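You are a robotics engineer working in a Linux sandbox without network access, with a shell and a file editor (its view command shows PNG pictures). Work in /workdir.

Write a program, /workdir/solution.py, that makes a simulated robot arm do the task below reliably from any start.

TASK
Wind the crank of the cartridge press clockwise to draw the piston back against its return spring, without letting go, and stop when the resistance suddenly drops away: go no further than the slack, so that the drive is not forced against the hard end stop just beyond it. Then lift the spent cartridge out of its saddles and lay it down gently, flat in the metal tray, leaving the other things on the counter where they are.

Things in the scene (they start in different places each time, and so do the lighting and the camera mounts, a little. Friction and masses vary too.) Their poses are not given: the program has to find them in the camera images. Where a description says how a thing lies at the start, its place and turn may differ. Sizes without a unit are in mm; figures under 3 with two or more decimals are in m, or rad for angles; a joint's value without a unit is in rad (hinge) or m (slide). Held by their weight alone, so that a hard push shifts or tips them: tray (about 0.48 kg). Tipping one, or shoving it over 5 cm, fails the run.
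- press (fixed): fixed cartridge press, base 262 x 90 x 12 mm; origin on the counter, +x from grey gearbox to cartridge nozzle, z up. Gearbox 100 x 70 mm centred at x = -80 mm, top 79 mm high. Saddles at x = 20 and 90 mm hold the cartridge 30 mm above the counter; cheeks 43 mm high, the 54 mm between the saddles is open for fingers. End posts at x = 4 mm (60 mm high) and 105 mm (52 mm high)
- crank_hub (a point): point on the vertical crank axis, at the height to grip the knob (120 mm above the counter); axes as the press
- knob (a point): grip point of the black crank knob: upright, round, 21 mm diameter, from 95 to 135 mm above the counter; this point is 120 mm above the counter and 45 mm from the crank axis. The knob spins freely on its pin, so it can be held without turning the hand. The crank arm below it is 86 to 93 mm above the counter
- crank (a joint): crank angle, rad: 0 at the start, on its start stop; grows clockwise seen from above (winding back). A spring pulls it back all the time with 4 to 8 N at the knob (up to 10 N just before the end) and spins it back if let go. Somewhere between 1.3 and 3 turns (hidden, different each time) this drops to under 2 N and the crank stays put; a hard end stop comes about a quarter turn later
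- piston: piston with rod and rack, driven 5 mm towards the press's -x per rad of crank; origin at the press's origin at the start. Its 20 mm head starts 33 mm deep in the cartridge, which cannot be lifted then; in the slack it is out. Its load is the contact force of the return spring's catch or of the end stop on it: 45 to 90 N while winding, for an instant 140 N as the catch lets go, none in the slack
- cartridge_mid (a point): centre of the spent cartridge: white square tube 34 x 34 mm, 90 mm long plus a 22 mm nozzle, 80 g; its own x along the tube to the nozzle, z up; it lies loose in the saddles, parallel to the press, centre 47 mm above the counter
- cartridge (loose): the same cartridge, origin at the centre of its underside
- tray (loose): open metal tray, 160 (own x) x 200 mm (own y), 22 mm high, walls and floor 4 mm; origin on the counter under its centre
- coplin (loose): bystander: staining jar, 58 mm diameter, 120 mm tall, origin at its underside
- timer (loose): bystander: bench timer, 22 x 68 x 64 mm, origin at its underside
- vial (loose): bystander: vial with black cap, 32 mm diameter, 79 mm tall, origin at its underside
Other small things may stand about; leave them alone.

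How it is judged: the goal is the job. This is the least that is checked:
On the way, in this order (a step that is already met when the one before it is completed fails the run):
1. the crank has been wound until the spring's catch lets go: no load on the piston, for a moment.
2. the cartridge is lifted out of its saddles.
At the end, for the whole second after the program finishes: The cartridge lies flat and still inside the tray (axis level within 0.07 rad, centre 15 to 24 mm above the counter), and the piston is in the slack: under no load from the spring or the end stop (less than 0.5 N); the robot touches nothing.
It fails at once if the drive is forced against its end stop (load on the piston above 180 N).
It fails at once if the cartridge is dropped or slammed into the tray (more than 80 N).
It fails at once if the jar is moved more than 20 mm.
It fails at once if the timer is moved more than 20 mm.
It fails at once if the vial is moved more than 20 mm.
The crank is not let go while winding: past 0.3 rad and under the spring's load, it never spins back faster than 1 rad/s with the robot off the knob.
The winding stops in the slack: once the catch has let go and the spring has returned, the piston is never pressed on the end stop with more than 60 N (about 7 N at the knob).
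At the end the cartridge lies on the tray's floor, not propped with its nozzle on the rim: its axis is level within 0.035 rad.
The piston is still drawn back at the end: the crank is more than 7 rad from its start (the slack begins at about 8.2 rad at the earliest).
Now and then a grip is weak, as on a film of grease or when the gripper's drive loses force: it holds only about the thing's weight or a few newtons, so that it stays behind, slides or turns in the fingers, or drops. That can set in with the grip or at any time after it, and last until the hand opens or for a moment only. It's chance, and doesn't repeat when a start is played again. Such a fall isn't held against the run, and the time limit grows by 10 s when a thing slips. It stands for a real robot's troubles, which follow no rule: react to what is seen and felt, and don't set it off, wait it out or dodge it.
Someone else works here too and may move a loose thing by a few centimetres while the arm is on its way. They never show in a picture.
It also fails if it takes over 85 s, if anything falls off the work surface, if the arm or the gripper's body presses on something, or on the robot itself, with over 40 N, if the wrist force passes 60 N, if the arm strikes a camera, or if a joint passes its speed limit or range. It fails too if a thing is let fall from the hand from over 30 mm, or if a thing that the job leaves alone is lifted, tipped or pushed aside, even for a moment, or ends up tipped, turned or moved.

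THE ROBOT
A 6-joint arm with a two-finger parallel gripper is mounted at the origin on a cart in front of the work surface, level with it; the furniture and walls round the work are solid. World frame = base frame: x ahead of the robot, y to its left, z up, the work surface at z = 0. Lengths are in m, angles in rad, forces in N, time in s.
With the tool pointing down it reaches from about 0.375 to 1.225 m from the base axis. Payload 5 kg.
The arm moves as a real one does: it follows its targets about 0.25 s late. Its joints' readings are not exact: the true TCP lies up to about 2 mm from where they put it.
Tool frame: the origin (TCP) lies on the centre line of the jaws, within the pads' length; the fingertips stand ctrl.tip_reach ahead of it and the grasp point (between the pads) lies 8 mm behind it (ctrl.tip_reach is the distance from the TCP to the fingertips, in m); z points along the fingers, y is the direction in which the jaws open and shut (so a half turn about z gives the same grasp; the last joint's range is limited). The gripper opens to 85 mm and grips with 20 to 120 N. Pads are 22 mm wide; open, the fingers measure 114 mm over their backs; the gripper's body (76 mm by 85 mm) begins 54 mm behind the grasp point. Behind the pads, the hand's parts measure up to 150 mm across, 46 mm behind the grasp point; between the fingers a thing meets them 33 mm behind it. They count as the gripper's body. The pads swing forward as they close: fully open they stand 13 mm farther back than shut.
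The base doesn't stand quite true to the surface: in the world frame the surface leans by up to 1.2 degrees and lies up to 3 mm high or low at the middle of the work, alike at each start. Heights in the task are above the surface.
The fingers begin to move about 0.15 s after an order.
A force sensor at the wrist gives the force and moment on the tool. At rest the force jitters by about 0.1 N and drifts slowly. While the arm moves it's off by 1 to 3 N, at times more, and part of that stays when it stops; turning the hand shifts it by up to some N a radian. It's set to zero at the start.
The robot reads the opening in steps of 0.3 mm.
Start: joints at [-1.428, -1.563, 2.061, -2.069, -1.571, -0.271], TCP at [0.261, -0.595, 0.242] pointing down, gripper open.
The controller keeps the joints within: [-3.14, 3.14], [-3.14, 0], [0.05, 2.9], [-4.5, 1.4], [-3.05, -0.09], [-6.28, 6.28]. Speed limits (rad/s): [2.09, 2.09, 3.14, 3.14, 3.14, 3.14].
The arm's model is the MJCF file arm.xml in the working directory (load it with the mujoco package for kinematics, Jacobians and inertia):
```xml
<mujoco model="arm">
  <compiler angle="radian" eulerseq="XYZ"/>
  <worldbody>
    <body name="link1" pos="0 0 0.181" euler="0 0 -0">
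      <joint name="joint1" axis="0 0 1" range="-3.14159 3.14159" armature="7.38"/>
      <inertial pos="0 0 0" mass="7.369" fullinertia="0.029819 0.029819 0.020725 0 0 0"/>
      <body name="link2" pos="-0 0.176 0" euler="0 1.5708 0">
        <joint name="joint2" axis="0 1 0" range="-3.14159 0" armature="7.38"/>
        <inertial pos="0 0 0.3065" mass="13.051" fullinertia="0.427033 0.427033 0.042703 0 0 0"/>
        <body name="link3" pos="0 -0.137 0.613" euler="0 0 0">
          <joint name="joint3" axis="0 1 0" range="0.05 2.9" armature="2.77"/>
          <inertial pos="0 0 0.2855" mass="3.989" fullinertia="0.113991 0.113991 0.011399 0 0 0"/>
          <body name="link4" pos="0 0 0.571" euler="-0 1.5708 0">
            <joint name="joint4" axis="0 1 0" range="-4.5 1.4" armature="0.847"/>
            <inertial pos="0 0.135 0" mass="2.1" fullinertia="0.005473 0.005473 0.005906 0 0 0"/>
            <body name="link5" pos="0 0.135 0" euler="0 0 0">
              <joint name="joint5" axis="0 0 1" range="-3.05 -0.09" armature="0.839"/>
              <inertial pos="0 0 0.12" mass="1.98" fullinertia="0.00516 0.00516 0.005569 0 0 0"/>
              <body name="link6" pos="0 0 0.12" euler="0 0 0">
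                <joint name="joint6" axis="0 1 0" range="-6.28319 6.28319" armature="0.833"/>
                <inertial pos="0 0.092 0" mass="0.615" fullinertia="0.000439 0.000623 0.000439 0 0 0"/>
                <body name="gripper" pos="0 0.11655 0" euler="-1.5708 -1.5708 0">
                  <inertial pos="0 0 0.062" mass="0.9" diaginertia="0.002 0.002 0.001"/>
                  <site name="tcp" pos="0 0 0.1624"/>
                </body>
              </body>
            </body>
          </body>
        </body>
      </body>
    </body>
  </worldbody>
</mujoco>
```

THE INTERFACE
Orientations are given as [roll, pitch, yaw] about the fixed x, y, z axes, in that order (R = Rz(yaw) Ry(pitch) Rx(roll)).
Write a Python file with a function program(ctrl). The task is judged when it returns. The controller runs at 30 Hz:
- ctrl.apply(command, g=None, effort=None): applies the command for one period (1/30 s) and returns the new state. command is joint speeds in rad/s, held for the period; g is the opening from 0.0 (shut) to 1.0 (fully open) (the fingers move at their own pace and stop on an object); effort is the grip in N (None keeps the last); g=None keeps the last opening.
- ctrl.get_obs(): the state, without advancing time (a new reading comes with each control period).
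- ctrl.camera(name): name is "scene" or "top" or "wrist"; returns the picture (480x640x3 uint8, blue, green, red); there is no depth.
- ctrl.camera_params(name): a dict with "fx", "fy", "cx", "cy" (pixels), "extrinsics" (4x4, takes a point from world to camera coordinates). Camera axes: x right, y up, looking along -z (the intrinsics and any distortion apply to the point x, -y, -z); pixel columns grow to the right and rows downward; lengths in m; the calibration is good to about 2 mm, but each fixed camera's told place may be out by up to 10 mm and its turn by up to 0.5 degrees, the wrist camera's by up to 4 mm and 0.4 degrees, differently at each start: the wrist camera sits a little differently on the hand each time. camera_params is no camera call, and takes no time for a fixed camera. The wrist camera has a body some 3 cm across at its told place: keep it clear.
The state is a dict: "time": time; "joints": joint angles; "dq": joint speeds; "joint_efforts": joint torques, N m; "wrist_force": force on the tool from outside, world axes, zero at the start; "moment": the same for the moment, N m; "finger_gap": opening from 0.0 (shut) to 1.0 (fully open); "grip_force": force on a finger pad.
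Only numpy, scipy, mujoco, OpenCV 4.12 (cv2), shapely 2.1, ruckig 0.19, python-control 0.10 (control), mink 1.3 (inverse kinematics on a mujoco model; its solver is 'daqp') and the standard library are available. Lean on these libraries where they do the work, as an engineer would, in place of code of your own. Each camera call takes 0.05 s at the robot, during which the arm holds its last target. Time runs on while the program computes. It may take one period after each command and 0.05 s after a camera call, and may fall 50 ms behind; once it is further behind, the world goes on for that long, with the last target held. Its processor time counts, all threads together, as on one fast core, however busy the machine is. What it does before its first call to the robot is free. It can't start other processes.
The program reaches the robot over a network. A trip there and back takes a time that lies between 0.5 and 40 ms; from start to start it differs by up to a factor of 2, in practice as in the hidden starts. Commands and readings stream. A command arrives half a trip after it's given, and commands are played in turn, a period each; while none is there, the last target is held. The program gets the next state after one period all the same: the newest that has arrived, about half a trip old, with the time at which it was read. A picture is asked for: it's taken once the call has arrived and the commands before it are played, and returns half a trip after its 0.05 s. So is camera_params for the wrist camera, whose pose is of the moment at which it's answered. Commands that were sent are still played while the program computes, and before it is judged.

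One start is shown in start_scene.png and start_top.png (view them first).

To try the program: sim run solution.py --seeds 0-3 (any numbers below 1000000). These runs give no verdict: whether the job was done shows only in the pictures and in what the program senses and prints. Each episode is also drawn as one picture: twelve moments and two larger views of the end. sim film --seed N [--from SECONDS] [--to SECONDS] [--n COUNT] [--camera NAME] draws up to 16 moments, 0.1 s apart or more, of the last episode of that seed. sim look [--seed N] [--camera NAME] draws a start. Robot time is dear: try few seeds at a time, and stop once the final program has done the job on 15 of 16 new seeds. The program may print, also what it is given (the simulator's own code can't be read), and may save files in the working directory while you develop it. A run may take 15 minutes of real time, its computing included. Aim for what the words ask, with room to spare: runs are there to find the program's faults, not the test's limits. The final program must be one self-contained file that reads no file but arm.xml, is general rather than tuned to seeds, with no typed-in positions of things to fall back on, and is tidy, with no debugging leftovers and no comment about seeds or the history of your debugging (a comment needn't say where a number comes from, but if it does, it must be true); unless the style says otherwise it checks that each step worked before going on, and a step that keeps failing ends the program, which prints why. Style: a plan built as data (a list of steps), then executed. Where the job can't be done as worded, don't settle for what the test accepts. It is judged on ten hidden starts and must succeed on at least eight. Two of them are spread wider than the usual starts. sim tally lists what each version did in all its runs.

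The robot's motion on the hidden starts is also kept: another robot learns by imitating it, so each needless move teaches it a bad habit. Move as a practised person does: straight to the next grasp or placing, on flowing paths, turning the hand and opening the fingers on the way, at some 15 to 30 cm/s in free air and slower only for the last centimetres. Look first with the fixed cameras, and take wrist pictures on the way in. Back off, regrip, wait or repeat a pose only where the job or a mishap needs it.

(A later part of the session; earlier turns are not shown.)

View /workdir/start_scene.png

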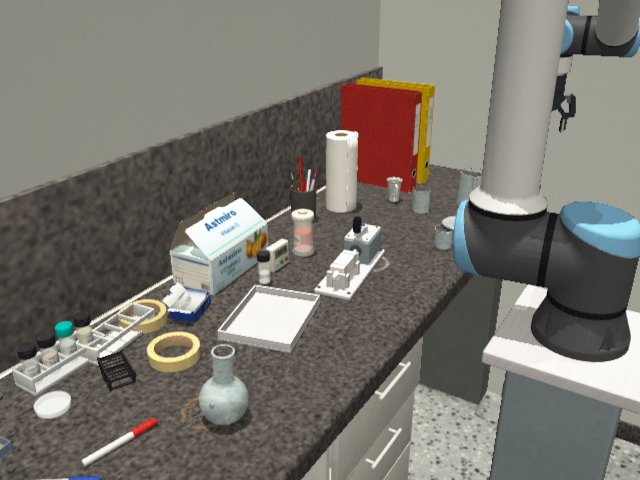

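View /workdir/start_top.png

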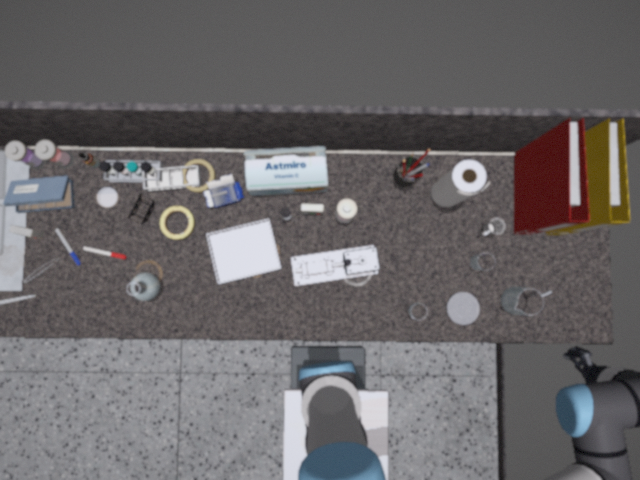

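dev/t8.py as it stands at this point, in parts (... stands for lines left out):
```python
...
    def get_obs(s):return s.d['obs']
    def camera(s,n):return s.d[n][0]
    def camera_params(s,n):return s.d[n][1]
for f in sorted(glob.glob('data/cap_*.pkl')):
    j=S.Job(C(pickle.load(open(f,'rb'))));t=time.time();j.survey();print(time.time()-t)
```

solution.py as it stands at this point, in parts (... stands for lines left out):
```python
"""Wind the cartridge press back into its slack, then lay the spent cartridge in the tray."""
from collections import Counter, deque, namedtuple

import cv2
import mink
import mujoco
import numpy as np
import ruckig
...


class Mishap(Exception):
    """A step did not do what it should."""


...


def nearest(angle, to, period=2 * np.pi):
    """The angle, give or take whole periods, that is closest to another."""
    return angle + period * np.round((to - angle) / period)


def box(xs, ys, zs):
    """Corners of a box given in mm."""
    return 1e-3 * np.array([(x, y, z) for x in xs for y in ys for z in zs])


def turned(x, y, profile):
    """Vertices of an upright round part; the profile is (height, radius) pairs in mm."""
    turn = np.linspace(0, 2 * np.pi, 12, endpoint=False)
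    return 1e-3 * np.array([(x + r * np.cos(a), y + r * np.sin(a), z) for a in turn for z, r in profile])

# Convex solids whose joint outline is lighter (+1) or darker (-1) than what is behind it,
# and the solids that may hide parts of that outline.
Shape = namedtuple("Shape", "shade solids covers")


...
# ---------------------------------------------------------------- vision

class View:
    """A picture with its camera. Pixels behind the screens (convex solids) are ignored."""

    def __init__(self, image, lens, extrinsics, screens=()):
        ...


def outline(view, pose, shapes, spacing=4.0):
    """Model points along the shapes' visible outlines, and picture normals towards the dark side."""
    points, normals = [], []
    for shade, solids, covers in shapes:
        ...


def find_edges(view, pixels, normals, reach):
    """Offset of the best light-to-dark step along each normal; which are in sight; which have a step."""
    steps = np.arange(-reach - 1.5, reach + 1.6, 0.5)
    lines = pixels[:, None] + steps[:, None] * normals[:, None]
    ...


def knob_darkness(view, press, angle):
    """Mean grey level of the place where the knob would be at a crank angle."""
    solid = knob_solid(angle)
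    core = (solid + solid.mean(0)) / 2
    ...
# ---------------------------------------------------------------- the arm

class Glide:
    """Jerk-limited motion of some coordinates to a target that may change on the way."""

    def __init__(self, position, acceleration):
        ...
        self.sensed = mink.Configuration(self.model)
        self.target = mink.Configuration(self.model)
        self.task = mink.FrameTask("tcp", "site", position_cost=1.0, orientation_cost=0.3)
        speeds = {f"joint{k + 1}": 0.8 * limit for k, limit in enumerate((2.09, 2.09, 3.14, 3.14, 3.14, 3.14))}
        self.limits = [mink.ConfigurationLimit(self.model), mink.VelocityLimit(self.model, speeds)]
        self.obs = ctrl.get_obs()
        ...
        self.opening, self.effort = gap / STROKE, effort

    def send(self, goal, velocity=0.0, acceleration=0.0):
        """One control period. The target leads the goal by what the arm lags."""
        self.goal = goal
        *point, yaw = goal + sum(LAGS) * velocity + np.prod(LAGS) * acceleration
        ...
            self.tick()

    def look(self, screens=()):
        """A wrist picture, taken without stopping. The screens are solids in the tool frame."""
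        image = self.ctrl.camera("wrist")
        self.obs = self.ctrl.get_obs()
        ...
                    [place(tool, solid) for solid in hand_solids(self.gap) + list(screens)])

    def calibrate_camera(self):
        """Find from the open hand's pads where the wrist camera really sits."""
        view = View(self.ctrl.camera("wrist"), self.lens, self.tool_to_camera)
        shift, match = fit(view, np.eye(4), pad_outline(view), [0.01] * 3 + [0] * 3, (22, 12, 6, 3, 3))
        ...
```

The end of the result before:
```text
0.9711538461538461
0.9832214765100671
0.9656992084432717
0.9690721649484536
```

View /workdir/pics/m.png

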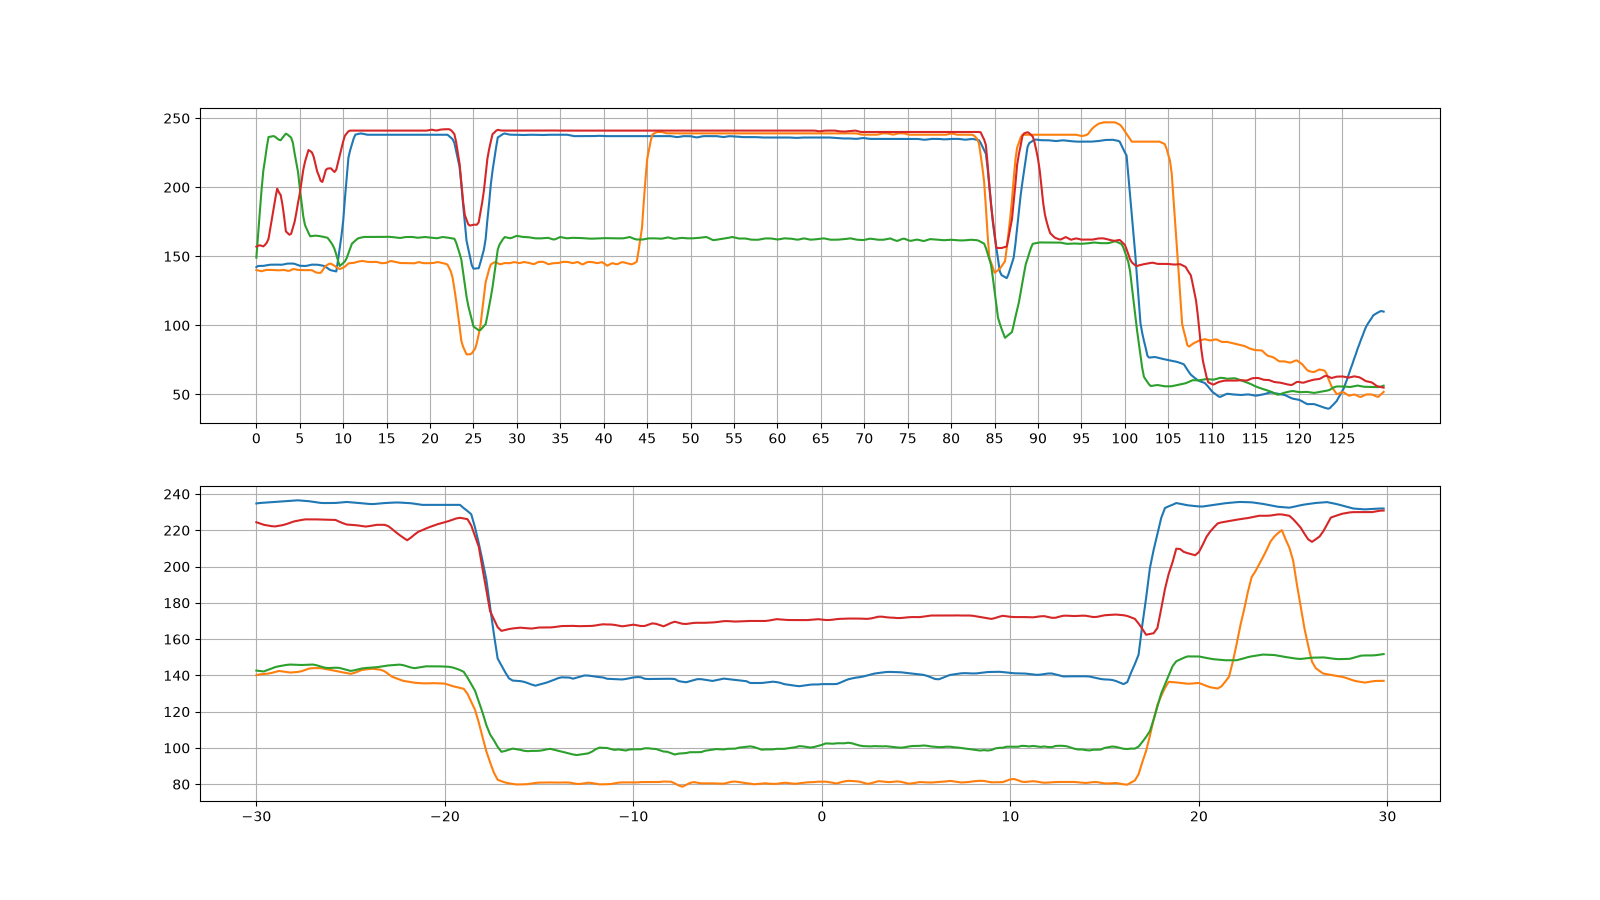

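```bash
cd /workdir; cat > solution.py <<'E'
"""Wind the cartridge press back into its slack, then lay the spent cartridge in the tray.

The top camera finds the press and the tray roughly; wrist pictures taken on the way in fix them
to about a millimetre. The crank is wound along a circle that yields to the wrist force, until the
force against the turn drops. The job is the list PLAN at the end of this file.
"""
from collections import Counter, deque, namedtuple

import cv2
import mink
import mujoco
import numpy as np
import ruckig
import shapely
from scipy.spatial.transform import Rotation

cv2.setNumThreads(1)

# The robot. Units are m, rad, s and N, except that solids are given in mm.
DT = 1 / 30
JOINT_SPEEDS = (2.09, 2.09, 3.14, 3.14, 3.14, 3.14)
STROKE = 0.085              # full opening of the gripper
GRASP_BACK = 0.008          # the grasp point lies this far behind the TCP
TIP_AHEAD = 0.019           # and the fingertips this far ahead of the grasp point
LAGS = (0.125, 0.08)        # measured time constants with which the arm follows its targets
PICTURE_AGE = 0.054         # a picture is this much older than the state that comes with it

# The things.
HUB = np.array([-0.080, 0.0, 0.120])        # crank axis at grip height, in the press's frame
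SADDLES = np.array([0.055, 0.0, 0.030])     # centre of the cartridge's underside, in the press's frame
CRANK_RADIUS = 0.045
KNOB_WIDTH = 0.021
SLACK_BETWEEN = (7.5, 20.0)                 # crank angles between which the catch lets go, with a margin
TUBE_WIDTH = 0.034
NOZZLE_TIP = 0.067                          # from the tube's centre
TRAY_FLOOR = 0.004
TRAY_INSIDE = np.array([0.076, 0.096])      # half sizes

# How to move.
CRUISE = 0.28               # in free air
CREEP = 0.005               # when about to touch
WINDING_RATE = 1.8
YIELD = np.array([3e-4, 3e-4, 1.5e-4])      # m/s per N with which the hand gives way along x, y, z
FORCE_LIMIT = 30.0
LOOK_HEIGHT = 0.21          # of the grasp point above the counter, for a view of the whole press
CARRY_HEIGHT = 0.09         # of the cartridge's underside: above the timer and the vial
TUBE_GRIP = 0.024           # grasp point above the tube's underside: the fingertips stay off the floor
TRIES = 4                   # a step that fails this often ends the program


class Mishap(Exception):
    """A step did not do what it should."""


# ---------------------------------------------------------------- geometry

def frame(position=(0, 0, 0), rotvec=(0, 0, 0)):
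    pose = np.eye(4)
    pose[:3, :3] = Rotation.from_rotvec(rotvec).as_matrix()
    pose[:3, 3] = position
    return pose


def place(pose, points):
    return np.asarray(points) @ pose[:3, :3].T + pose[:3, 3]


def heading(pose):
    return np.arctan2(pose[1, 0], pose[0, 0])


def direction(yaw):
    return np.array([np.cos(yaw), np.sin(yaw), 0.0])


def nearest(angle, to, period=2 * np.pi):
    """The angle, give or take whole periods, that is closest to another."""
    return angle + period * np.round((to - angle) / period)


def box(xs, ys, zs):
    """Corners of a box given in mm."""
    return 1e-3 * np.array([(x, y, z) for x in xs for y in ys for z in zs])


def turned(x, y, profile):
    """Vertices of an upright round part; the profile is (height, radius) pairs in mm."""
    turn = np.linspace(0, 2 * np.pi, 12, endpoint=False)
    return 1e-3 * np.array([(x + r * np.cos(a), y + r * np.sin(a), z) for a in turn for z, r in profile])


def hull(points):
    """The convex polygon round the first two coordinates of some points."""
    return shapely.multipoints(points[:, :2]).convex_hull


# ---------------------------------------------------------------- what things look like

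# Convex solids whose joint outline is lighter (+1) or darker (-1) than its surroundings,
# and the solids that may hide parts of that outline.
Shape = namedtuple("Shape", "shade solids covers", defaults=[[]])

PRESS_BASE = box((-131, 131), (-45, 45), (0, 12))
PRESS_BODY = [Shape(1, [PRESS_BASE, box((-127, -33), (-32, 32), (79,))], [box((0, 122), (-26, 26), (12, 64))])]
PRESS_SCREWS = ([Shape(-1, [turned(x, y, [(80, 3)])]) for x in (-118, -42) for y in (-24, 24)]
                + [Shape(-1, [turned(120, y, [(13, 4.2)])]) for y in (-37.4, 37.4)]
                + [Shape(-1, [turned(-80, 0, [(98, 5)])])])
KNOB = turned(45, 0, [(-24, 7.5), (-8, 10.2), (8, 10.2), (15, 8)])      # in the frame of the crank's hub
TRAY_BODY = box((-80, 80), (-100, 100), (0, 22))
TRAY = [Shape(1, [TRAY_BODY])]
BAND_X = 30.4
BANDS = [Shape(-1, [box((x - 1.5, x + 1.5), (-17.5, 17.5), (34.5,))]) for x in (-BAND_X, BAND_X)]
TUBE = [Shape(1, [box((-45, 45), (-17, 17), (0, 34))])]
HELD_TUBE = box((-70, 48), (-20, 20), (-20, 18))                        # in the tool frame

# Edges of the open hand's dark pads in the tool frame, each with the pad on the same side.
PAD_EDGES = 1e-3 * np.array([
    [(11, -43.8, -8), (11, -43.8, -36)], [(11, 43.8, -36), (11, 43.8, -8)],
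    [(-7, -42.5, -2), (7, -42.5, -2)], [(7, 42.5, -2), (-7, 42.5, -2)],
    [(-11, -42.5, -34), (-11, -42.5, -8)], [(-11, 42.5, -8), (-11, 42.5, -20)]])


def hand_solids(gap):
    """Solids in the tool frame round the parts of the hand that the wrist camera sees."""
    half = 500 * gap
    solids = [box((-38, 18), (-70, 70), (-100, -66))]
    for side in (-1, 1):
        solids.append(box((-12, 12), (side * (half - 1), side * (half + 16)), (-45, 11 - 0.25 * half)))
        solids.append(np.vstack([box((-20, 20), (side * (half + 2), side * (half + 35)), (-42,)),
                                 box((-20, 20), (side * 5, side * 70), (-87,))]))
    return solids


def crank_frame(press, angle):
    """The frame at the hub whose x axis points to the knob at a (clockwise) crank angle."""
    return press @ frame(HUB, (0, 0, -angle))


# ---------------------------------------------------------------- vision

class View:
    """A picture with its camera. Pixels behind the screens (convex solids) are ignored."""

    def __init__(self, image, lens, extrinsics, screens=()):
        self.grey = cv2.cvtColor(image, cv2.COLOR_BGR2GRAY).astype(np.float32)
        self.lens, self.extrinsics = lens, extrinsics
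        self.clear = np.zeros_like(self.grey)
        self.clear[3:-3, 3:-3] = 1
        for solid in screens:
            cv2.fillConvexPoly(self.clear, cv2.convexHull(self.project(solid).astype(np.int32)), 0)

    def project(self, points):
        p = place(self.extrinsics, points)
        depth = np.maximum(-p[..., 2], 0.01)
        return np.stack([self.lens["cx"] + self.lens["fx"] * p[..., 0] / depth,
                         self.lens["cy"] - self.lens["fy"] * p[..., 1] / depth], -1)

    def light_areas(self):
        """+1 where the picture is much lighter than the counter, -1 where it is as dark."""
        dark, light = np.percentile(self.grey[::4, ::4][self.clear[::4, ::4] > 0], (30, 97))
        return np.clip((self.grey - dark) / (0.3 * (light - dark) + 1) - 1, -1, 1) * self.clear

    def dark_lines(self):
        """Up to 1 on thin dark lines across light areas, 0 elsewhere."""
        closed = cv2.morphologyEx(self.grey, cv2.MORPH_CLOSE, np.ones((9, 9), np.uint8))
        light = closed > 1.5 * np.percentile(self.grey[::4, ::4], 30)
        return np.clip(4 * (closed - self.grey) / (closed + 1), 0, 1) * light * self.clear


def sample(layer, pixels):
    pixels = pixels.astype(np.float32)
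    return cv2.remap(layer, pixels[..., 0], pixels[..., 1], cv2.INTER_LINEAR)


def outline(view, pose, shapes, spacing=3.0):
    """Model points along the shapes' visible outlines, and picture normals towards the dark side."""
    points, normals = [], []
    for shade, solids, covers in shapes:
        flat = [view.project(place(pose, solid)) for solid in solids + covers]
        hulls = np.array([hull(pixels) for pixels in flat])
        for k, (solid, pixels) in enumerate(zip(solids, flat)):
            a = cv2.convexHull(pixels.astype(np.float32), returnPoints=False).ravel()
            b = np.roll(a, -1)
            length = np.linalg.norm(pixels[b] - pixels[a], axis=1)
            along = np.arange(min(spacing, length.sum()) / 2, length.sum(), spacing)
            side = np.searchsorted(np.cumsum(length), along)
            share = (1 - (np.cumsum(length)[side] - along) / length[side])[:, None]
            p = solid[a[side]] * (1 - share) + solid[b[side]] * share
            n = (pixels[b] - pixels[a])[side][:, ::-1] * [1, -1] / length[side, None]
            outside = view.project(place(pose, p)) + 2 * n
            visible = ~shapely.contains_xy(np.delete(hulls, k)[:, None], *outside.T).any(0)
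            points.append(p[visible])
            normals.append(shade * n[visible])
    return np.vstack(points), np.vstack(normals)


def pad_outline(view):
    along = np.diff(view.project(PAD_EDGES), axis=1)[:, 0]
    normals = along[:, ::-1] * [1, -1] / np.linalg.norm(along, axis=1, keepdims=True)
    return np.linspace(PAD_EDGES[:, 0], PAD_EDGES[:, 1], 15, axis=1).reshape(-1, 3), np.repeat(normals, 15, 0)


def find_edges(view, pixels, normals, reach):
    """Offset of the best light-to-dark step along each normal; which are in sight; which have a step."""
    steps = np.arange(-reach - 1.5, reach + 1.6, 0.5)
    lines = pixels[:, None] + steps[:, None] * normals[:, None]
    profile = sample(view.grey, lines)
    fall = profile[:, :-4] - profile[:, 4:]
    best = 1 + (fall[:, 1:-1] * (1 - 0.3 * (steps[3:-3] / reach) ** 2)).argmax(1)
    rows = np.arange(len(pixels))
    before, peak, after = (fall[rows, best + k] for k in (-1, 0, 1))
    shift = 0.25 * (after - before) / np.maximum(2 * peak - before - after, 1e-3)
    seen = sample(view.clear, lines).min(1) > 0.99
    found = seen & (peak > np.maximum(5, 0.08 * profile[rows, best]))
    return steps[best + 2] + np.clip(shift, -0.5, 0.5), seen, found


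Fit = namedtuple("Fit", "pose match")       # match: the share of the model's edges that lie on the picture's


def fit_edges(view, start, edges, spread, reaches):
    """Move a pose until its model edges lie on the picture's.

    spread: how far the pose may be out along and about its own axes (0 holds an axis).
    reaches: how many pixels to search in each round.
    """
    points, normals = edges
    unit = np.diag(spread)[np.flatnonzero(spread)]
    eye = np.eye(len(unit))
    moved = np.zeros(len(unit))

    def pose_at(amounts):
        return start @ frame(*np.split(amounts @ unit, 2))

    for reach in reaches:
        pixels = view.project(place(pose_at(moved), points))
        offset, seen, found = find_edges(view, pixels, normals, reach)
        slope = np.stack([((view.project(place(pose_at(moved + 0.01 * e), points)) - pixels) * normals).sum(1) / 0.01
                          for e in eye], 1)
        step = np.zeros(len(unit))
        for scale in np.geomspace(reach / 2, 0.7, 6):
            weight = found / (1 + ((offset - slope @ step) / scale) ** 2) ** 2
            step = np.linalg.solve(slope.T @ (slope * weight[:, None]) + 4 * eye,
                                   slope.T @ (weight * offset) - 4 * moved)
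        moved += step
    on_edge = found & (abs(offset - slope @ step) < 1.2)
    return Fit(pose_at(moved), on_edge.sum() / max(seen.sum(), 0.3 * len(points)))


def fit(view, start, shapes, spread, reaches):
    return fit_edges(view, start, outline(view, start, shapes), spread, reaches)


def best_of(fits):
    return max(fits, key=lambda found: found.match)


# A pattern to search for: its height above the thing's origin, its radius, and its weights over x and y.
Pattern = namedtuple("Pattern", "level radius weights")


def share_of(mask):
    return mask / mask.sum()


def rectangle_pattern(solid, border=0.012):
    half_x, half_y, level = solid.max(0)

    def weights(x, y):
        beyond = np.maximum(abs(x) - half_x, abs(y) - half_y)
        near = abs(beyond) < border
        return share_of(beyond < 0) + share_of(near & (beyond < 0)) - 2 * share_of(near & (beyond >= 0))

    return Pattern(level, np.hypot(half_x, half_y) + border, weights)


def band_weights(x, y):
    band = (abs(abs(x) - 1e-3 * BAND_X) < 0.0018) & (abs(y) < 0.017)
    return share_of(band) - share_of((abs(x) < 0.04) & (abs(y) < 0.022) & ~band)


PRESS_PATTERN = rectangle_pattern(PRESS_BASE)
TRAY_PATTERN = rectangle_pattern(TRAY_BODY)
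BAND_PATTERN = Pattern(TUBE_WIDTH, 0.046, band_weights)


def search(view, layer, pattern, centre, span, yaws, cell, count=1):
    """The level poses, up to a span (x, y) from a centre, at which a layer of a view best shows a pattern."""
    half = int(pattern.radius / cell) + 1
    x, y = np.meshgrid(*[cell * np.arange(-n, n + 1) for n in (np.array(span) / cell).astype(int) + half])
    plan = sample(layer.astype(np.float32),
                  view.project(np.stack([x, y, np.full_like(x, pattern.level)], -1) + centre))
    u, v = np.meshgrid(*2 * [cell * np.arange(-half, half + 1)])
    kernels = (pattern.weights(u * c + v * s, v * c - u * s) for c, s in zip(np.cos(yaws), np.sin(yaws)))
    scores = [cv2.matchTemplate(plan, kernel.astype(np.float32), cv2.TM_CCORR) for kernel in kernels]
    best, best_yaw = np.max(scores, 0), np.argmax(scores, 0)
    x, y = x[half:-half, half:-half], y[half:-half, half:-half]
    poses = []
    for _ in range(count):
        at = np.unravel_index(best.argmax(), best.shape)
        poses.append(frame(centre + [x[at], y[at], 0], (0, 0, yaws[best_yaw[at]])))
        best[np.hypot(x - x[at], y - y[at]) < 0.6 * pattern.radius] = -np.inf
    return poses


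def knob_grey(view, press, angle):
    """Mean grey level of the place where the knob would be at a crank angle."""
    core = (KNOB + KNOB.mean(0)) / 2
    return sample(view.grey, view.project(place(crank_frame(press, angle), core))[None]).mean()


def find_on_counter(view):
    """Rough poses of the press and the tray, anywhere within reach, in the top camera's view."""
    light = view.light_areas()
    workspace = dict(centre=np.array([0.7, 0, 0]), span=(0.4, 0.7), cell=0.006, count=3,
                     yaws=np.radians(np.arange(0, 180, 5)))
    presses = [min(pose, pose @ frame(rotvec=(0, 0, np.pi)), key=lambda way: knob_grey(view, way, 0))
               for pose in search(view, light, PRESS_PATTERN, **workspace)]
    trays = search(view, light, TRAY_PATTERN, **workspace)
    return [best_of(fit(view, pose, shapes, [0.02, 0.02, 0, 0, 0, 0.1], (5, 3, 2)) for pose in poses)
            for poses, shapes in ((presses, PRESS_BODY), (trays, TRAY))]


def find_press(view, guess):
    rough, = search(view, view.light_areas(), PRESS_PATTERN, guess[:3, 3], (0.04, 0.04), [heading(guess)], 0.003)
    rough = fit(view, rough, PRESS_BODY, [0.02, 0.02, 0.005, 0, 0, 0.1], (14, 8, 4)).pose
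    edges = outline(view, rough, PRESS_BODY + PRESS_SCREWS)
    return best_of(fit_edges(view, rough @ frame((along, 0, 0)), edges, [0.01] * 3 + [0.02] * 3, (5, 3, 2))
                   for along in (-0.005, 0, 0.005))


def find_crank(view, press):
    """The crank's angle within a turn, and how well the knob matches there."""
    rough = min(np.radians(np.arange(-180, 180, 6)), key=lambda angle: knob_grey(view, press, angle))
    knob = best_of(fit(view, crank_frame(press, angle), [Shape(-1, [KNOB])], [0.001, 0, 0.002, 0, 0, 0.1], (8, 4, 3))
                   for angle in (0, rough))
    return nearest(heading(press) - heading(knob.pose), 0), knob.match


def find_tray(view, guess):
    yaws = heading(guess) + np.radians(np.arange(-24, 25, 4))
    rough, = search(view, view.light_areas(), TRAY_PATTERN, guess[:3, 3], (0.08, 0.08), yaws, 0.006)
    return fit(view, rough, TRAY, [0.02, 0.02, 0.005, 0, 0, 0.1], (16, 8, 4, 3))


def find_cartridge(view, guess, reach=8):
    """The cartridge, by its two dark bands, close to a guess."""
    return fit(view, guess, BANDS, [0.01, 0.003, 0.01, 0, 0, 0.1], (reach, 4, 3))


def search_cartridge(view, spot):
    """The cartridge, on the counter or on top of something, within 20 cm of a spot on the counter."""
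    lines, yaws = view.dark_lines(), np.radians(np.arange(0, 180, 6))
    return best_of(find_cartridge(view, pose, 5) for level in (0.002, 0.017, 0.032)
                   for pose in search(view, lines, BAND_PATTERN, spot + (0, 0, level), (0.2, 0.2), yaws, 0.002, 3))


# ---------------------------------------------------------------- the arm

class Glide:
    """Jerk-limited motion of some coordinates to a target that may change on the way."""

    def __init__(self, position, acceleration):
        self.planner = ruckig.Ruckig(len(position), DT)
        self.input = ruckig.InputParameter(len(position))
        self.output = ruckig.OutputParameter(len(position))
        self.input.synchronization = ruckig.Synchronization.Phase
        self.input.max_velocity = [CRUISE] * len(position)
        self.input.max_acceleration = acceleration
        self.input.max_jerk = [6 * a for a in acceleration]
        self.hold(position)

    def hold(self, position):
        self.input.current_position = self.input.target_position = list(position)
        self.input.current_velocity = self.input.current_acceleration = [0.0] * len(position)

    def aim(self, target, speeds):
        self.input.target_position, self.input.max_velocity = list(target), list(speeds)

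    def brake(self):
        """Aim at where the motion can come to rest."""
        velocity = np.array(self.input.current_velocity)
        stop_time = (abs(velocity) / self.input.max_acceleration).max() + 0.2
        self.input.target_position = list(self.input.current_position + velocity * stop_time / 2)

    def advance(self):
        self.planner.update(self.input, self.output)
        self.output.pass_to_input(self.input)
        return np.array([self.output.new_position, self.output.new_velocity, self.output.new_acceleration])

    def remaining(self):
        return np.subtract(self.input.target_position, self.input.current_position)


class Arm:
    """Drives the goal (x, y, z of the grasp point, and yaw), with the tool pointing down.

    Motion across the counter and in height are aimed separately, so that they overlap into curves.
    """

    def __init__(self, ctrl):
        self.ctrl = ctrl
        model = mujoco.MjModel.from_xml_path("arm.xml")
        self.sensed, self.target = mink.Configuration(model), mink.Configuration(model)
        self.task = mink.FrameTask("tcp", "site", position_cost=1.0, orientation_cost=0.3)
        speeds = {f"joint{k + 1}": 0.8 * limit for k, limit in enumerate(JOINT_SPEEDS)}
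        self.limits = [mink.ConfigurationLimit(model), mink.VelocityLimit(model, speeds)]
        self.obs = ctrl.get_obs()
        self.target.update(np.array(self.obs["joints"]))
        self.opening, self.effort = 1.0, None
        self.force_zero = np.zeros(3)
        self.recent_force = deque([np.zeros(3)], maxlen=6)
        self.goal = np.append(self.position, heading(self.tool_pose()))
        self.across = Glide(self.goal[[0, 1, 3]], [0.8, 0.8, 3.0])
        self.height = Glide(self.goal[[2]], [0.9])
        self.lens = ctrl.camera_params("wrist")
        self.tool_to_camera = np.array(self.lens["extrinsics"]) @ self.tool_pose()

    def tool_pose(self, joints=None):
        self.sensed.update(np.array(self.obs["joints"] if joints is None else joints))
        return self.sensed.get_transform_frame_to_world("tcp", "site").as_matrix()

    @property
    def position(self):
        return place(self.tool_pose(), (0, 0, -GRASP_BACK))

    @property
    def yaw(self):
        return self.goal[3]

    @property
    def force(self):
        return self.obs["wrist_force"] - self.force_zero

    @property
    def gap(self):
        return self.obs["finger_gap"] * STROKE

    @property
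    def to_go_across(self):
        """Distance left across the counter; a turn counts as the way of a point 7 cm from the axis."""
        return np.linalg.norm(self.across.remaining() * (1, 1, 0.07))

    @property
    def to_go_level(self):
        return abs(self.height.remaining()[0])

    def holds(self, width):
        return abs(self.gap - width) < 0.005

    def zero_force(self):
        self.force_zero = np.mean(self.recent_force, 0)

    def fingers(self, gap, effort=None):
        self.opening, self.effort = gap / STROKE, effort

    def send(self, goal, velocity=0.0, acceleration=0.0):
        """One control period. The target leads the goal by what the arm lags."""
        self.goal = goal
        *point, yaw = goal + sum(LAGS) * velocity + np.prod(LAGS) * acceleration
        self.task.set_target(mink.SE3.from_rotation_and_translation(
            mink.SO3.from_rpy_radians(np.pi, 0, yaw), np.array(point) - (0, 0, GRASP_BACK)))
        speeds = mink.solve_ik(self.target, [self.task], DT, "daqp", damping=1e-8, limits=self.limits)
        self.target.integrate_inplace(speeds, DT)
        self.obs = self.ctrl.apply(speeds, self.opening, self.effort)
        self.recent_force.append(np.array(self.obs["wrist_force"]))

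    def head_for(self, point, yaw):
        way = abs(point[:2] - self.goal[:2]) + 1e-6
        per_axis = CRUISE * way.max() / np.linalg.norm(way)
        self.across.aim([*point[:2], yaw], [per_axis, per_axis, 1.2])

    def level(self, z, speed=CRUISE):
        self.height.aim([z], [speed])

    def hold(self, point=None):
        """Rest at the last goal, or at a point."""
        x, y, z = self.goal[:3] if point is None else point
        self.across.hold([x, y, self.yaw])
        self.height.hold([z])

    def brake(self):
        self.across.brake()
        self.height.brake()

    def tick(self):
        self.send(*np.hstack([self.across.advance(), self.height.advance()])[:, [0, 1, 3, 2]])

    def wait(self, seconds):
        for _ in range(round(seconds / DT)):
            self.tick()

    def run(self, until, watch=lambda: None):
        """Go on until a condition is met. A growing force stops the arm."""
        limit = max(FORCE_LIMIT / 2, np.linalg.norm(self.force) + 10)
        for _ in range(round(12 / DT)):
            if until():
                return
            self.tick()
            if np.linalg.norm(self.force) > limit:
                self.hold(self.position - 0.001 * self.force / -np.linalg.norm(self.force))
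                raise Mishap("the hand ran into something")
            watch()
        raise Mishap("the motion did not finish")

    def feel_down(self, lowest, speed, touch, watch=lambda: None):
        """Creep down until something pushes back, and stay there; tells whether something did."""
        self.level(lowest, speed)
        self.run(lambda: self.force[2] > touch or self.to_go_level < 1e-4, watch)
        self.hold(self.position)
        return self.force[2] > touch

    def close_on(self, width, effort):
        """Close softly on a thing of known width, giving way so that the jaws centre on it."""
        gap, gripping = self.gap, 0
        for _ in range(round(2.5 / DT)):
            gap -= DT * (0.03 if gap < width + 0.006 else 0.09)
            self.fingers(gap if gap > width - 0.003 else 0.0, effort)
            give = np.append(np.clip(YIELD * self.force, -0.01, 0.01), 0)
            self.send(self.goal + give * DT, give)
            gripping += self.obs["grip_force"] > 0.7 * effort
            if gripping > 2:
                break
        self.hold()
        return gripping > 2 and self.holds(width)

    def look(self, screens=()):
        """A wrist picture, taken without stopping. The screens are solids in the tool frame."""
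        before = self.obs
        image = self.ctrl.camera("wrist")
        self.obs = after = self.ctrl.get_obs()
        change = (after["dq"] - before["dq"]) / max(after["time"] - before["time"], PICTURE_AGE)
        tool = self.tool_pose(after["joints"] - PICTURE_AGE * after["dq"] + PICTURE_AGE ** 2 / 2 * change)
        return View(image, self.lens, self.tool_to_camera @ np.linalg.inv(tool),
                    [place(tool, solid) for solid in hand_solids(self.gap) + list(screens)])

    def calibrate_camera(self):
        """Find from the open hand's pads where the wrist camera really sits."""
        view = View(self.ctrl.camera("wrist"), self.lens, self.tool_to_camera)
        pads = best_of(fit_edges(view, frame((0, 0, z)), pad_outline(view), [0.01] * 3 + [0] * 3, (22, 12, 6, 3, 3))
                       for z in (0, -0.004))
        if pads.match < 0.6:
            raise Mishap("the pads are not where the wrist camera should see them")
        self.tool_to_camera = self.tool_to_camera @ pads.pose


# ---------------------------------------------------------------- the steps

class Job:
    """What is known of the scene, and one method for each step of the plan."""

    def __init__(self, ctrl):
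        self.ctrl = ctrl
        self.arm = Arm(ctrl)
        self.press = self.tray = self.cartridge = None
        self.crank = 0.0            # angle of the knob within a turn
        self.wound = 0.0            # how far the last winding got
        self.in_slack = False
        self.last_held_at = None    # where the hand was when it last had the cartridge
        self.in_hand = None         # pose of the cartridge in the tool frame, as gripped
        self.shifted = 0.0          # how far it has moved in the fingers since
        self.in_tray = False

    @property
    def counter(self):
        return self.press[2, 3]

    @property
    def saddles(self):
        return self.press @ frame(SADDLES)

    @property
    def knob(self):
        return place(crank_frame(self.press, self.crank), (CRANK_RADIUS, 0, 0))

    def let_go_and_rise(self, gap, z):
        """Open the hand and start upwards, as soon as the fingers are off what they held."""
        arm = self.arm
        free = min(arm.gap + 0.003, gap - 0.002)
        arm.fingers(gap)
        arm.run(lambda: arm.gap > free)
        arm.level(z)

    def calibrate(self):
        self.arm.calibrate_camera()

    def survey(self):
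        lens = self.ctrl.camera_params("top")
        press, tray = find_on_counter(View(self.ctrl.camera("top"), lens, np.array(lens["extrinsics"])))
        print("top", press.match, tray.match)  # DEV
        if press.match < 0.6 or tray.match < 0.5:
            raise Mishap("the top camera does not show the press and the tray")
        self.press, self.tray = press.pose, tray.pose

    def sight_knob(self):
        """Go over the knob, with the camera on the gearbox's side, and fix the press from there."""
        arm = self.arm
        if arm.goal[2] < self.counter + LOOK_HEIGHT - 0.01:
            self.let_go_and_rise(0.055, self.counter + LOOK_HEIGHT + 0.02)
            arm.run(lambda: arm.to_go_level < 0.06)
        arm.head_for(place(self.press, HUB + (CRANK_RADIUS, 0, 0)), nearest(heading(self.press) + np.pi, arm.yaw))
        arm.run(lambda: arm.to_go_across < 0.10)
        arm.level(self.knob[2] + 0.045, 0.1)
        arm.run(lambda: arm.to_go_across < 0.004)
        view = arm.look()
        arm.tick()
        press = find_press(view, self.press)
        arm.tick()
        crank, knob_match = find_crank(view, press.pose)
        print("press", press.pose[:3, 3], press.pose[:2, 2], press.match, crank, knob_match, arm.obs["time"])  # DEV
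        if press.match < 0.7 or knob_match < 0.4:
            raise Mishap("the wrist camera does not show the press and its knob")
        if abs(crank) > 0.15 and self.wound:
            if abs(crank - self.crank) > 0.05 or self.wound < SLACK_BETWEEN[0]:
                self.crank = crank
                raise Mishap("the crank is not seen to be at rest")
            self.in_slack = True
        self.tray[:3, 3] += press.pose[:3, 3] - self.press[:3, 3]      # the top camera's error is the same for both
        self.press, self.crank = press.pose, crank

    def grip_knob(self):
        arm = self.arm
        arm.head_for(self.knob, nearest(heading(self.press) + np.pi, arm.yaw))
        arm.run(lambda: arm.to_go_across < 0.025)
        arm.level(self.knob[2], 0.18)
        arm.fingers(KNOB_WIDTH + 0.024)
        arm.run(lambda: arm.to_go_across < 0.002)
        arm.fingers(KNOB_WIDTH + 0.012)
        arm.run(lambda: arm.to_go_level < 0.0005)
        arm.zero_force()
        if not arm.close_on(KNOB_WIDTH, 60):
            raise Mishap("no firm grip on the knob")

    def wind(self):
        """Circle clockwise until the load drops, and stop. The circle's centre gives way to the force."""
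        arm = self.arm
        start = heading(self.press) - self.crank
        centre = arm.goal[:3] - CRANK_RADIUS * direction(start)
        turn = Glide([0.0], [8.0])
        turn.aim([SLACK_BETWEEN[1]], [WINDING_RATE])
        loads = deque(maxlen=30)
        dropped, resting = False, 0
        while resting < 5:
            angle, rate, change = turn.advance()[:, 0]
            out, ahead = direction(start - angle), direction(start - angle - np.pi / 2)
            radial = direction(np.arctan2(*(arm.position - centre)[1::-1]))
            force = arm.force
            give = np.clip(YIELD * (force @ radial * radial + force * (0, 0, 1)), -0.01, 0.01)
            centre = centre + give * DT
            arm.send(np.append(centre + CRANK_RADIUS * out, arm.yaw),
                     np.append(give + CRANK_RADIUS * rate * ahead, 0),
                     np.append(CRANK_RADIUS * (change * ahead - rate ** 2 * out), 0))
            self.wound = angle
            if not arm.holds(KNOB_WIDTH) or np.linalg.norm(force) > FORCE_LIMIT:
                arm.hold(arm.position)
                raise Mishap("the crank is stuck" if arm.holds(KNOB_WIDTH) else "the knob slipped out of the fingers")
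            loads.append(np.cross(radial, force)[2])
            load = np.mean(list(loads)[-3:])
            if not dropped and angle > SLACK_BETWEEN[0] and load < 0.5 * np.median(loads):
                dropped, spring_load = True, np.median(loads)
                print("drop", angle, spring_load, max(loads), arm.obs["time"])  # DEV
                turn.brake()
            resting = resting + 1 if abs(turn.remaining()[0]) < 0.01 else 0
            if resting == 5 and dropped and load > 0.6 * spring_load:      # the spring still pulls: only a slip
                dropped, resting = False, 0
                turn.aim([SLACK_BETWEEN[1]], [WINDING_RATE])
        arm.hold()
        if not dropped:
            raise Mishap("the resistance never dropped")
        self.in_slack = True
        # The hand has felt where the crank's axis is, truly so in the direction in which the jaws shut.
        sideways = self.press[:3, 1]
        print("wound", angle, load, (centre - place(self.press, HUB)) @ self.press[:3, :3] * 1e3, arm.obs["time"])  # DEV
        self.press[:3, 3] += np.clip((centre - place(self.press, HUB)) @ sideways, -0.003, 0.003) * sideways

    def sight_cartridge(self):
        if self.last_held_at is not None:
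            return self.seek_cartridge()
        arm = self.arm
        self.last_held_at = self.saddles[:3, 3]
        above = max(self.knob[2] + 0.042, arm.goal[2])
        self.let_go_and_rise(0.06, above)
        arm.run(lambda: arm.to_go_level < 0.032)
        arm.head_for(self.saddles[:3, 3], nearest(heading(self.press) + np.pi, arm.yaw))
        arm.run(lambda: arm.to_go_across < 0.05)
        arm.level(self.saddles[2, 3] + TUBE_GRIP + 0.03, 0.15)
        arm.run(lambda: arm.to_go_across < 0.004)
        found = find_cartridge(arm.look(), self.saddles)
        print("cart", place(np.linalg.inv(self.saddles), found.pose[:3, 3]) * 1e3, found.match)  # DEV
        if found.match < 0.6:
            raise Mishap("the cartridge is not seen in its saddles")
        self.cartridge = found.pose

    def seek_cartridge(self):
        """After a mishap: look where the cartridge was last held, then further along its way."""
        arm = self.arm
        self.let_go_and_rise(max(arm.gap, 0.055), self.counter + LOOK_HEIGHT)
        arm.run(lambda: arm.goal[2] > self.counter + 0.14)
        arm.fingers(STROKE)
        tray, saddles = self.tray[:3, 3], self.saddles[:3, 3]
        for spot in (self.last_held_at, (tray + saddles) / 2, tray, saddles):
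            arm.head_for(spot - 0.02 * direction(arm.yaw), arm.yaw)
            arm.run(lambda: arm.to_go_across + arm.to_go_level < 0.001)
            found = search_cartridge(arm.look(), np.append(spot[:2], self.counter))
            print("seek", found.pose[:3, 3], heading(found.pose), found.match, arm.obs["time"])  # DEV
            if found.match > 0.65:
                break
        else:
            raise Mishap("the cartridge is nowhere to be seen")
        # A second look, from straight above, gives its height truly even if it lies aslant.
        yaw = nearest(heading(found.pose), arm.yaw, np.pi)
        rough = frame(found.pose[:3, 3], (0, 0, yaw + np.pi))
        self.last_held_at = rough[:3, 3]
        arm.head_for(rough[:3, 3] - 0.04 * direction(yaw), yaw)
        arm.level(self.counter + 0.17)
        arm.run(lambda: arm.to_go_across + arm.to_go_level < 0.001)
        view = arm.look()
        found = find_cartridge(view, rough, 14)
        print("seek2", found.pose[:3, 3], heading(found.pose), found.match, arm.obs["time"])  # DEV
        if found.match < 0.6:
            raise Mishap("the cartridge is not seen from above")
        self.cartridge = found.pose
        self.note_tray(view)
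        self.in_tray = self.lies_in_tray()

    def note_tray(self, view):
        tray = find_tray(view, self.tray)
        print("tray", tray.pose[:3, 3], (tray.pose[:3, 3] - self.tray[:3, 3]) * 1e3, tray.match, self.arm.obs["time"])  # DEV
        if tray.match > 0.6:
            self.tray = tray.pose
        return tray.match > 0.6

    def lies_in_tray(self):
        """On the floor, and clear of the rim whichever end the nozzle is."""
        ends = place(np.linalg.inv(self.tray) @ self.cartridge, [(-NOZZLE_TIP, 0, 0), (NOZZLE_TIP, 0, 0)])
        print("ends", ends.ravel() * 1e3)  # DEV
        return bool((abs(ends[:, :2]) < TRAY_INSIDE - 0.003).all() and abs(ends[0, 2] - TRAY_FLOOR) < 0.005)

    def grip_cartridge(self):
        arm = self.arm
        x, y, z = place(np.linalg.inv(self.saddles), self.cartridge[:3, 3])
        askew = nearest(heading(self.cartridge) - heading(self.press), 0, np.pi)
        seated = abs(x) < 0.006 and abs(y) < 0.005 and abs(z) < 0.006 and abs(askew) < 0.07
        if seated:
            self.cartridge = frame(place(self.saddles, (x, 0, 0)), (0, 0, heading(self.press)))
        grasp = self.cartridge[:3, 3] + (0, 0, TUBE_GRIP)
        if not seated:
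            grasp[2] = max(grasp[2], self.ground_under_fingers() + TIP_AHEAD + 0.002)
        arm.head_for(grasp, nearest(heading(self.cartridge), arm.yaw, np.pi))
        arm.fingers(TUBE_WIDTH + (0.012 if seated else 0.02))
        arm.run(lambda: arm.to_go_across < 0.01)
        arm.level(grasp[2] + (0 if seated else 0.02), 0.18)
        arm.run(lambda: arm.to_go_level < 0.0005)
        arm.zero_force()
        if not seated and arm.feel_down(grasp[2], 2 * CREEP, 3):
            arm.level(arm.goal[2] + 0.004)
            arm.wait(0.3)
        if not arm.close_on(TUBE_WIDTH, 30):
            raise Mishap("no firm grip on the cartridge")
        self.in_hand = frame((0, 0, grasp[2] - self.cartridge[2, 3] - GRASP_BACK), (0, np.pi, 0))
        self.shifted = 0.0 if seated else 0.004

    def ground_under_fingers(self):
        """Height of the counter, the tray's rim or the press's base beside a loose cartridge."""
        fingers = hull(place(self.cartridge, box((-14, 14), (-45, 45), (0,))))
        heights = [self.counter + 0.005]
        if fingers.intersects(hull(place(self.tray, TRAY_BODY)).exterior.buffer(0.004)):
            heights.append(place(self.tray, TRAY_BODY)[:, 2].max())
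        if fingers.intersects(hull(place(self.press, PRESS_BASE))):
            heights.append(place(self.press, PRESS_BASE)[:, 2].max())
        return max(heights)

    def still_held(self):
        if not self.arm.holds(TUBE_WIDTH):
            self.arm.brake()
            raise Mishap("the cartridge slipped out of the fingers")
        self.last_held_at = self.arm.position

    @property
    def hang(self):
        """How far the cartridge's underside is below the grasp point, as gripped."""
        return self.in_hand[2, 3] + GRASP_BACK

    def lift(self):
        """Straight up until the cartridge is above the end posts."""
        arm = self.arm
        arm.level(self.counter + CARRY_HEIGHT + self.hang, 0.2)
        arm.run(lambda: arm.to_go_level < 0.026, self.still_held)

    def carry(self):
        """To the middle of the tray, lengthwise; a picture on arrival shows where the tray is now."""
        arm = self.arm
        for _ in range(TRIES):
            expected = self.tray[:3, 3]
            self.head_for_tray()
            arm.run(lambda: arm.to_go_across < 0.04, self.still_held)
            arm.level(self.counter + CARRY_HEIGHT - 0.025 + self.hang, 0.06)
            arm.run(lambda: arm.to_go_across < 0.012, self.still_held)
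            view = arm.look([HELD_TUBE])
            arm.tick()
            if self.note_tray(view) and np.linalg.norm(self.tray[:3, 3] - expected) < 0.025:
                break
        else:
            raise Mishap("the tray is not seen under the hand")
        arm.tick()
        view.extrinsics, view.clear = arm.tool_to_camera, np.ones_like(view.clear)
        band = fit(view, self.in_hand, BANDS[:1], [0.01, 0.003, 0.01, 0, 0, 0.03], (24, 10, 4, 3))
        moved = np.linalg.norm(band.pose[:3, 3] - self.in_hand[:3, 3]) if band.match > 0.6 else 0.015
        print("hand", (band.pose[:3, 3] - self.in_hand[:3, 3]) * 1e3, band.match)  # DEV
        if moved > 0.002:
            self.shifted = max(self.shifted, min(moved, 0.015))

    def head_for_tray(self):
        """Aim so that tube and nozzle together are centred in the tray."""
        yaw = nearest(heading(self.tray) + np.pi / 2, self.arm.yaw, np.pi)
        self.arm.head_for(self.tray[:3, 3] + (0 if self.shifted else 0.011) * direction(yaw), yaw)

    def lay_down(self):
        """Feel for the floor. A cartridge that has moved in the fingers is met earlier and pressed flat."""
        arm = self.arm
        rest = self.tray[2, 3] + TRAY_FLOOR + self.hang
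        self.head_for_tray()
        arm.level(rest + 0.002 + 2.5 * self.shifted, 0.18)
        arm.run(lambda: arm.to_go_level < 0.0005, self.still_held)
        arm.zero_force()
        if self.shifted:
            arm.fingers(0, 20)
        speed, touch = (1.6 * CREEP, 8) if self.shifted else (CREEP, 2.5)
        touched = arm.feel_down(rest - 0.004 - self.shifted, speed, touch, self.still_held)
        print("touch", touched, (arm.position[2] - rest) * 1e3, arm.force, arm.obs["time"])  # DEV
        self.cartridge = frame(np.append(arm.position[:2], rest - self.hang), (0, 0, arm.yaw + np.pi))
        if not touched:
            arm.level(rest + 0.06)
            arm.run(lambda: arm.to_go_level < 0.01)
            raise Mishap("the tray's floor was not felt")

    def withdraw(self):
        """Let go, rise, and see that the cartridge lies as it should."""
        arm = self.arm
        self.let_go_and_rise(0.06, self.tray[2, 3] + 0.14)
        arm.run(lambda: arm.to_go_level < 0.001)
        view = arm.look()
        found = find_cartridge(view, self.cartridge, 14)
        print("final", (found.pose[:3, 3] - self.cartridge[:3, 3]) * 1e3, found.match)  # DEV
        self.cartridge = found.pose
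        self.note_tray(view)
        self.in_tray = found.match > 0.6 and self.lies_in_tray()
        if not self.in_tray:
            raise Mishap("the cartridge is not seen flat in the tray")


# ---------------------------------------------------------------- the plan

# A step is skipped once its aim (a fact that the Job keeps) holds. If it fails, the plan resumes at its fallback.
Step = namedtuple("Step", "name action aim fallback")

PLAN = [
    Step("calibrate the wrist camera", Job.calibrate, None, Job.calibrate),
    Step("find the press and the tray", Job.survey, None, Job.survey),
    Step("go over the knob", Job.sight_knob, "in_slack", Job.sight_knob),
    Step("grip the knob", Job.grip_knob, "in_slack", Job.sight_knob),
    Step("wind the crank into the slack", Job.wind, "in_slack", Job.sight_knob),
    Step("go over the cartridge", Job.sight_cartridge, "in_tray", Job.sight_cartridge),
    Step("grip the cartridge", Job.grip_cartridge, "in_tray", Job.sight_cartridge),
    Step("lift the cartridge", Job.lift, "in_tray", Job.sight_cartridge),
    Step("carry it to the tray", Job.carry, "in_tray", Job.sight_cartridge),
    Step("lay it down", Job.lay_down, "in_tray", Job.sight_cartridge),
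    Step("withdraw and check", Job.withdraw, "in_tray", Job.sight_cartridge),
]


def program(ctrl):
    np.set_printoptions(precision=4, suppress=True)  # DEV
    job = Job(ctrl)
    actions = [step.action for step in PLAN]
    failures = Counter()
    index = 0
    while index < len(PLAN):
        step = PLAN[index]
        try:
            if not (step.aim and getattr(job, step.aim)):
                step.action(job)
            index += 1
        except Mishap as mishap:
            failures[step.name] += 1
            print(f"{job.arm.obs['time']:.1f} s, '{step.name}' failed: {mishap}")
            if failures[step.name] == TRIES:
                job.arm.brake()
                job.arm.wait(0.6)
                print(f"Giving up: '{step.name}' failed {TRIES} times.")
                return
            index = actions.index(step.fallback)
    print("Done: the crank is in the slack and the cartridge lies flat in the tray.")
E
sed -i 's/self.position - 0.001 \* self.force \/ -np/self.position + 0.001 * self.force \/ np/' solution.py
cat > dev/t8.py <<'E'
import pickle,glob,sys,time;sys.path.insert(0,'.')
import solution as S,numpy as np
np.set_printoptions(precision=3,suppress=True)
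class C:
    def __init__(s,d):s.d=d
    def get_obs(s):return s.d['obs']
    def camera(s,n):return s.d[n][0]
    def camera_params(s,n):return s.d[n][1]
for f in sorted(glob.glob('data/cap_*.pkl')):
    j=S.Job(C(pickle.load(open(f,'rb'))));t=time.time();j.calibrate();j.survey();print(j.press[:2,3],round(S.heading(j.press),2),j.tray[:2,3],round(time.time()-t,3))
for rf in sorted(glob.glob('data/run*'))[:2]:
    for a,k,o in pickle.load(open(rf,'rb'))['views'][2:]:
        v=S.View(*a,**k);c=np.linalg.inv(v.extrinsics)[:3,3]*[1,1,0]+[0,.05,-.005];t=time.time();f=S.search_cartridge(v,c);print(f.pose[:3,3],S.heading(f.pose),f.match,time.time()-t)
E
python dev/t8.py
```

```text
top 0.9873417721518988 0.9
[0.611 0.033] 2.26 [0.483 0.336] 0.09
top 1.0 0.8625
[ 0.618 -0.083] 1.09 [0.5   0.302] 0.091
top 0.8817204301075269 0.8205128205128205
[ 0.622 -0.05 ] 1.28 [0.506 0.342] 0.076
top 1.0 0.9493670886075949
[ 0.621 -0.172] 1.65 [0.443 0.361] 0.077
top 0.8876404494382022 1.0
[ 0.595 -0.11 ] 1.52 [0.487 0.367] 0.074
top 0.8631578947368421 1.0
[ 0.573 -0.039] 1.14 [0.454 0.404] 0.073
top 0.9873417721518988 0.9873417721518988
[ 0.543 -0.074] 1.88 [0.404 0.422] 0.081
top 1.0 0.8765432098765432
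[ 0.61  -0.085] 1.15 [0.425 0.395] 0.079
top 0.9871794871794872 0.9240506329113924
[ 0.448 -0.047] 1.34 [0.443 0.278] 0.079
top 0.9772727272727273 0.8846153846153846
[ 0.661 -0.155] 1.32 [0.539 0.225] 0.083
top 0.9886363636363636 0.9620253164556962
[ 0.528 -0.175] 0.86 [0.444 0.295] 0.08
top 0.9166666666666666 0.7407407407407407
[ 0.605 -0.13 ] 0.78 [0.427 0.256] 0.088
top 1.0 0.9871794871794872
[ 0.458 -0.086] 1.37 [0.494 0.283] 0.081
top 0.9058823529411765 0.8987341772151899
[0.478 0.02 ] 1.49 [0.449 0.308] 0.076
top 0.9746835443037974 0.8354430379746836
[ 0.537 -0.007] 1.66 [0.546 0.276] 0.078
top 0.9875 0.975
[ 0.504 -0.052] 0.92 [0.445 0.261] 0.077
top 0.9186046511627907 0.9615384615384616
[ 0.623 -0.162] 1.72 [0.496 0.277] 0.074
top 0.9876543209876543 1.0
[ 0.505 -0.057] 1.66 [0.461 0.284] 0.075
top 0.9036144578313253 1.0
[0.52  0.063] 1.3 [0.458 0.388] 0.075
top 0.9148936170212766 0.9873417721518988
[0.627 0.007] 1.41 [0.487 0.407] 0.077
top 1.0 0.7215189873417721
[ 0.558 -0.03 ] 1.84 [0.421 0.281] 0.08
top 0.9042553191489362 0.8846153846153846
[ 0.593 -0.069] 0.99 [0.467 0.338] 0.084
top 0.8850574712643678 0.8607594936708861
[ 0.59  -0.119] 1.32 [0.419 0.308] 0.083
top 0.9871794871794872 0.8227848101265823
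[ 0.484 -0.048] 1.48 [0.454 0.343] 0.078
[ 0.644 -0.029  0.021] 1.1053209846001355 0.9696969696969697 0.08300328254699707
[ 0.643 -0.031  0.023] 1.1027289490284966 0.9803921568627451 0.07899594306945801
[ 0.552  0.264 -0.006] 2.7565676852598058 0.5 0.07721972465515137
[0.493 0.291 0.004] 1.4085821429863685 0.94 0.08118653297424316
[0.584 0.067 0.023] 2.2696695921367467 0.9714285714285714 0.09077787399291992
[0.543 0.111 0.028] 2.2708382739319735 1.0 0.07793045043945312
[ 0.506  0.202 -0.001] 1.5434207978840426 0.9 0.07520031929016113
[0.49  0.316 0.004] 1.558970262962714 0.9696969696969697 0.07704925537109375
```

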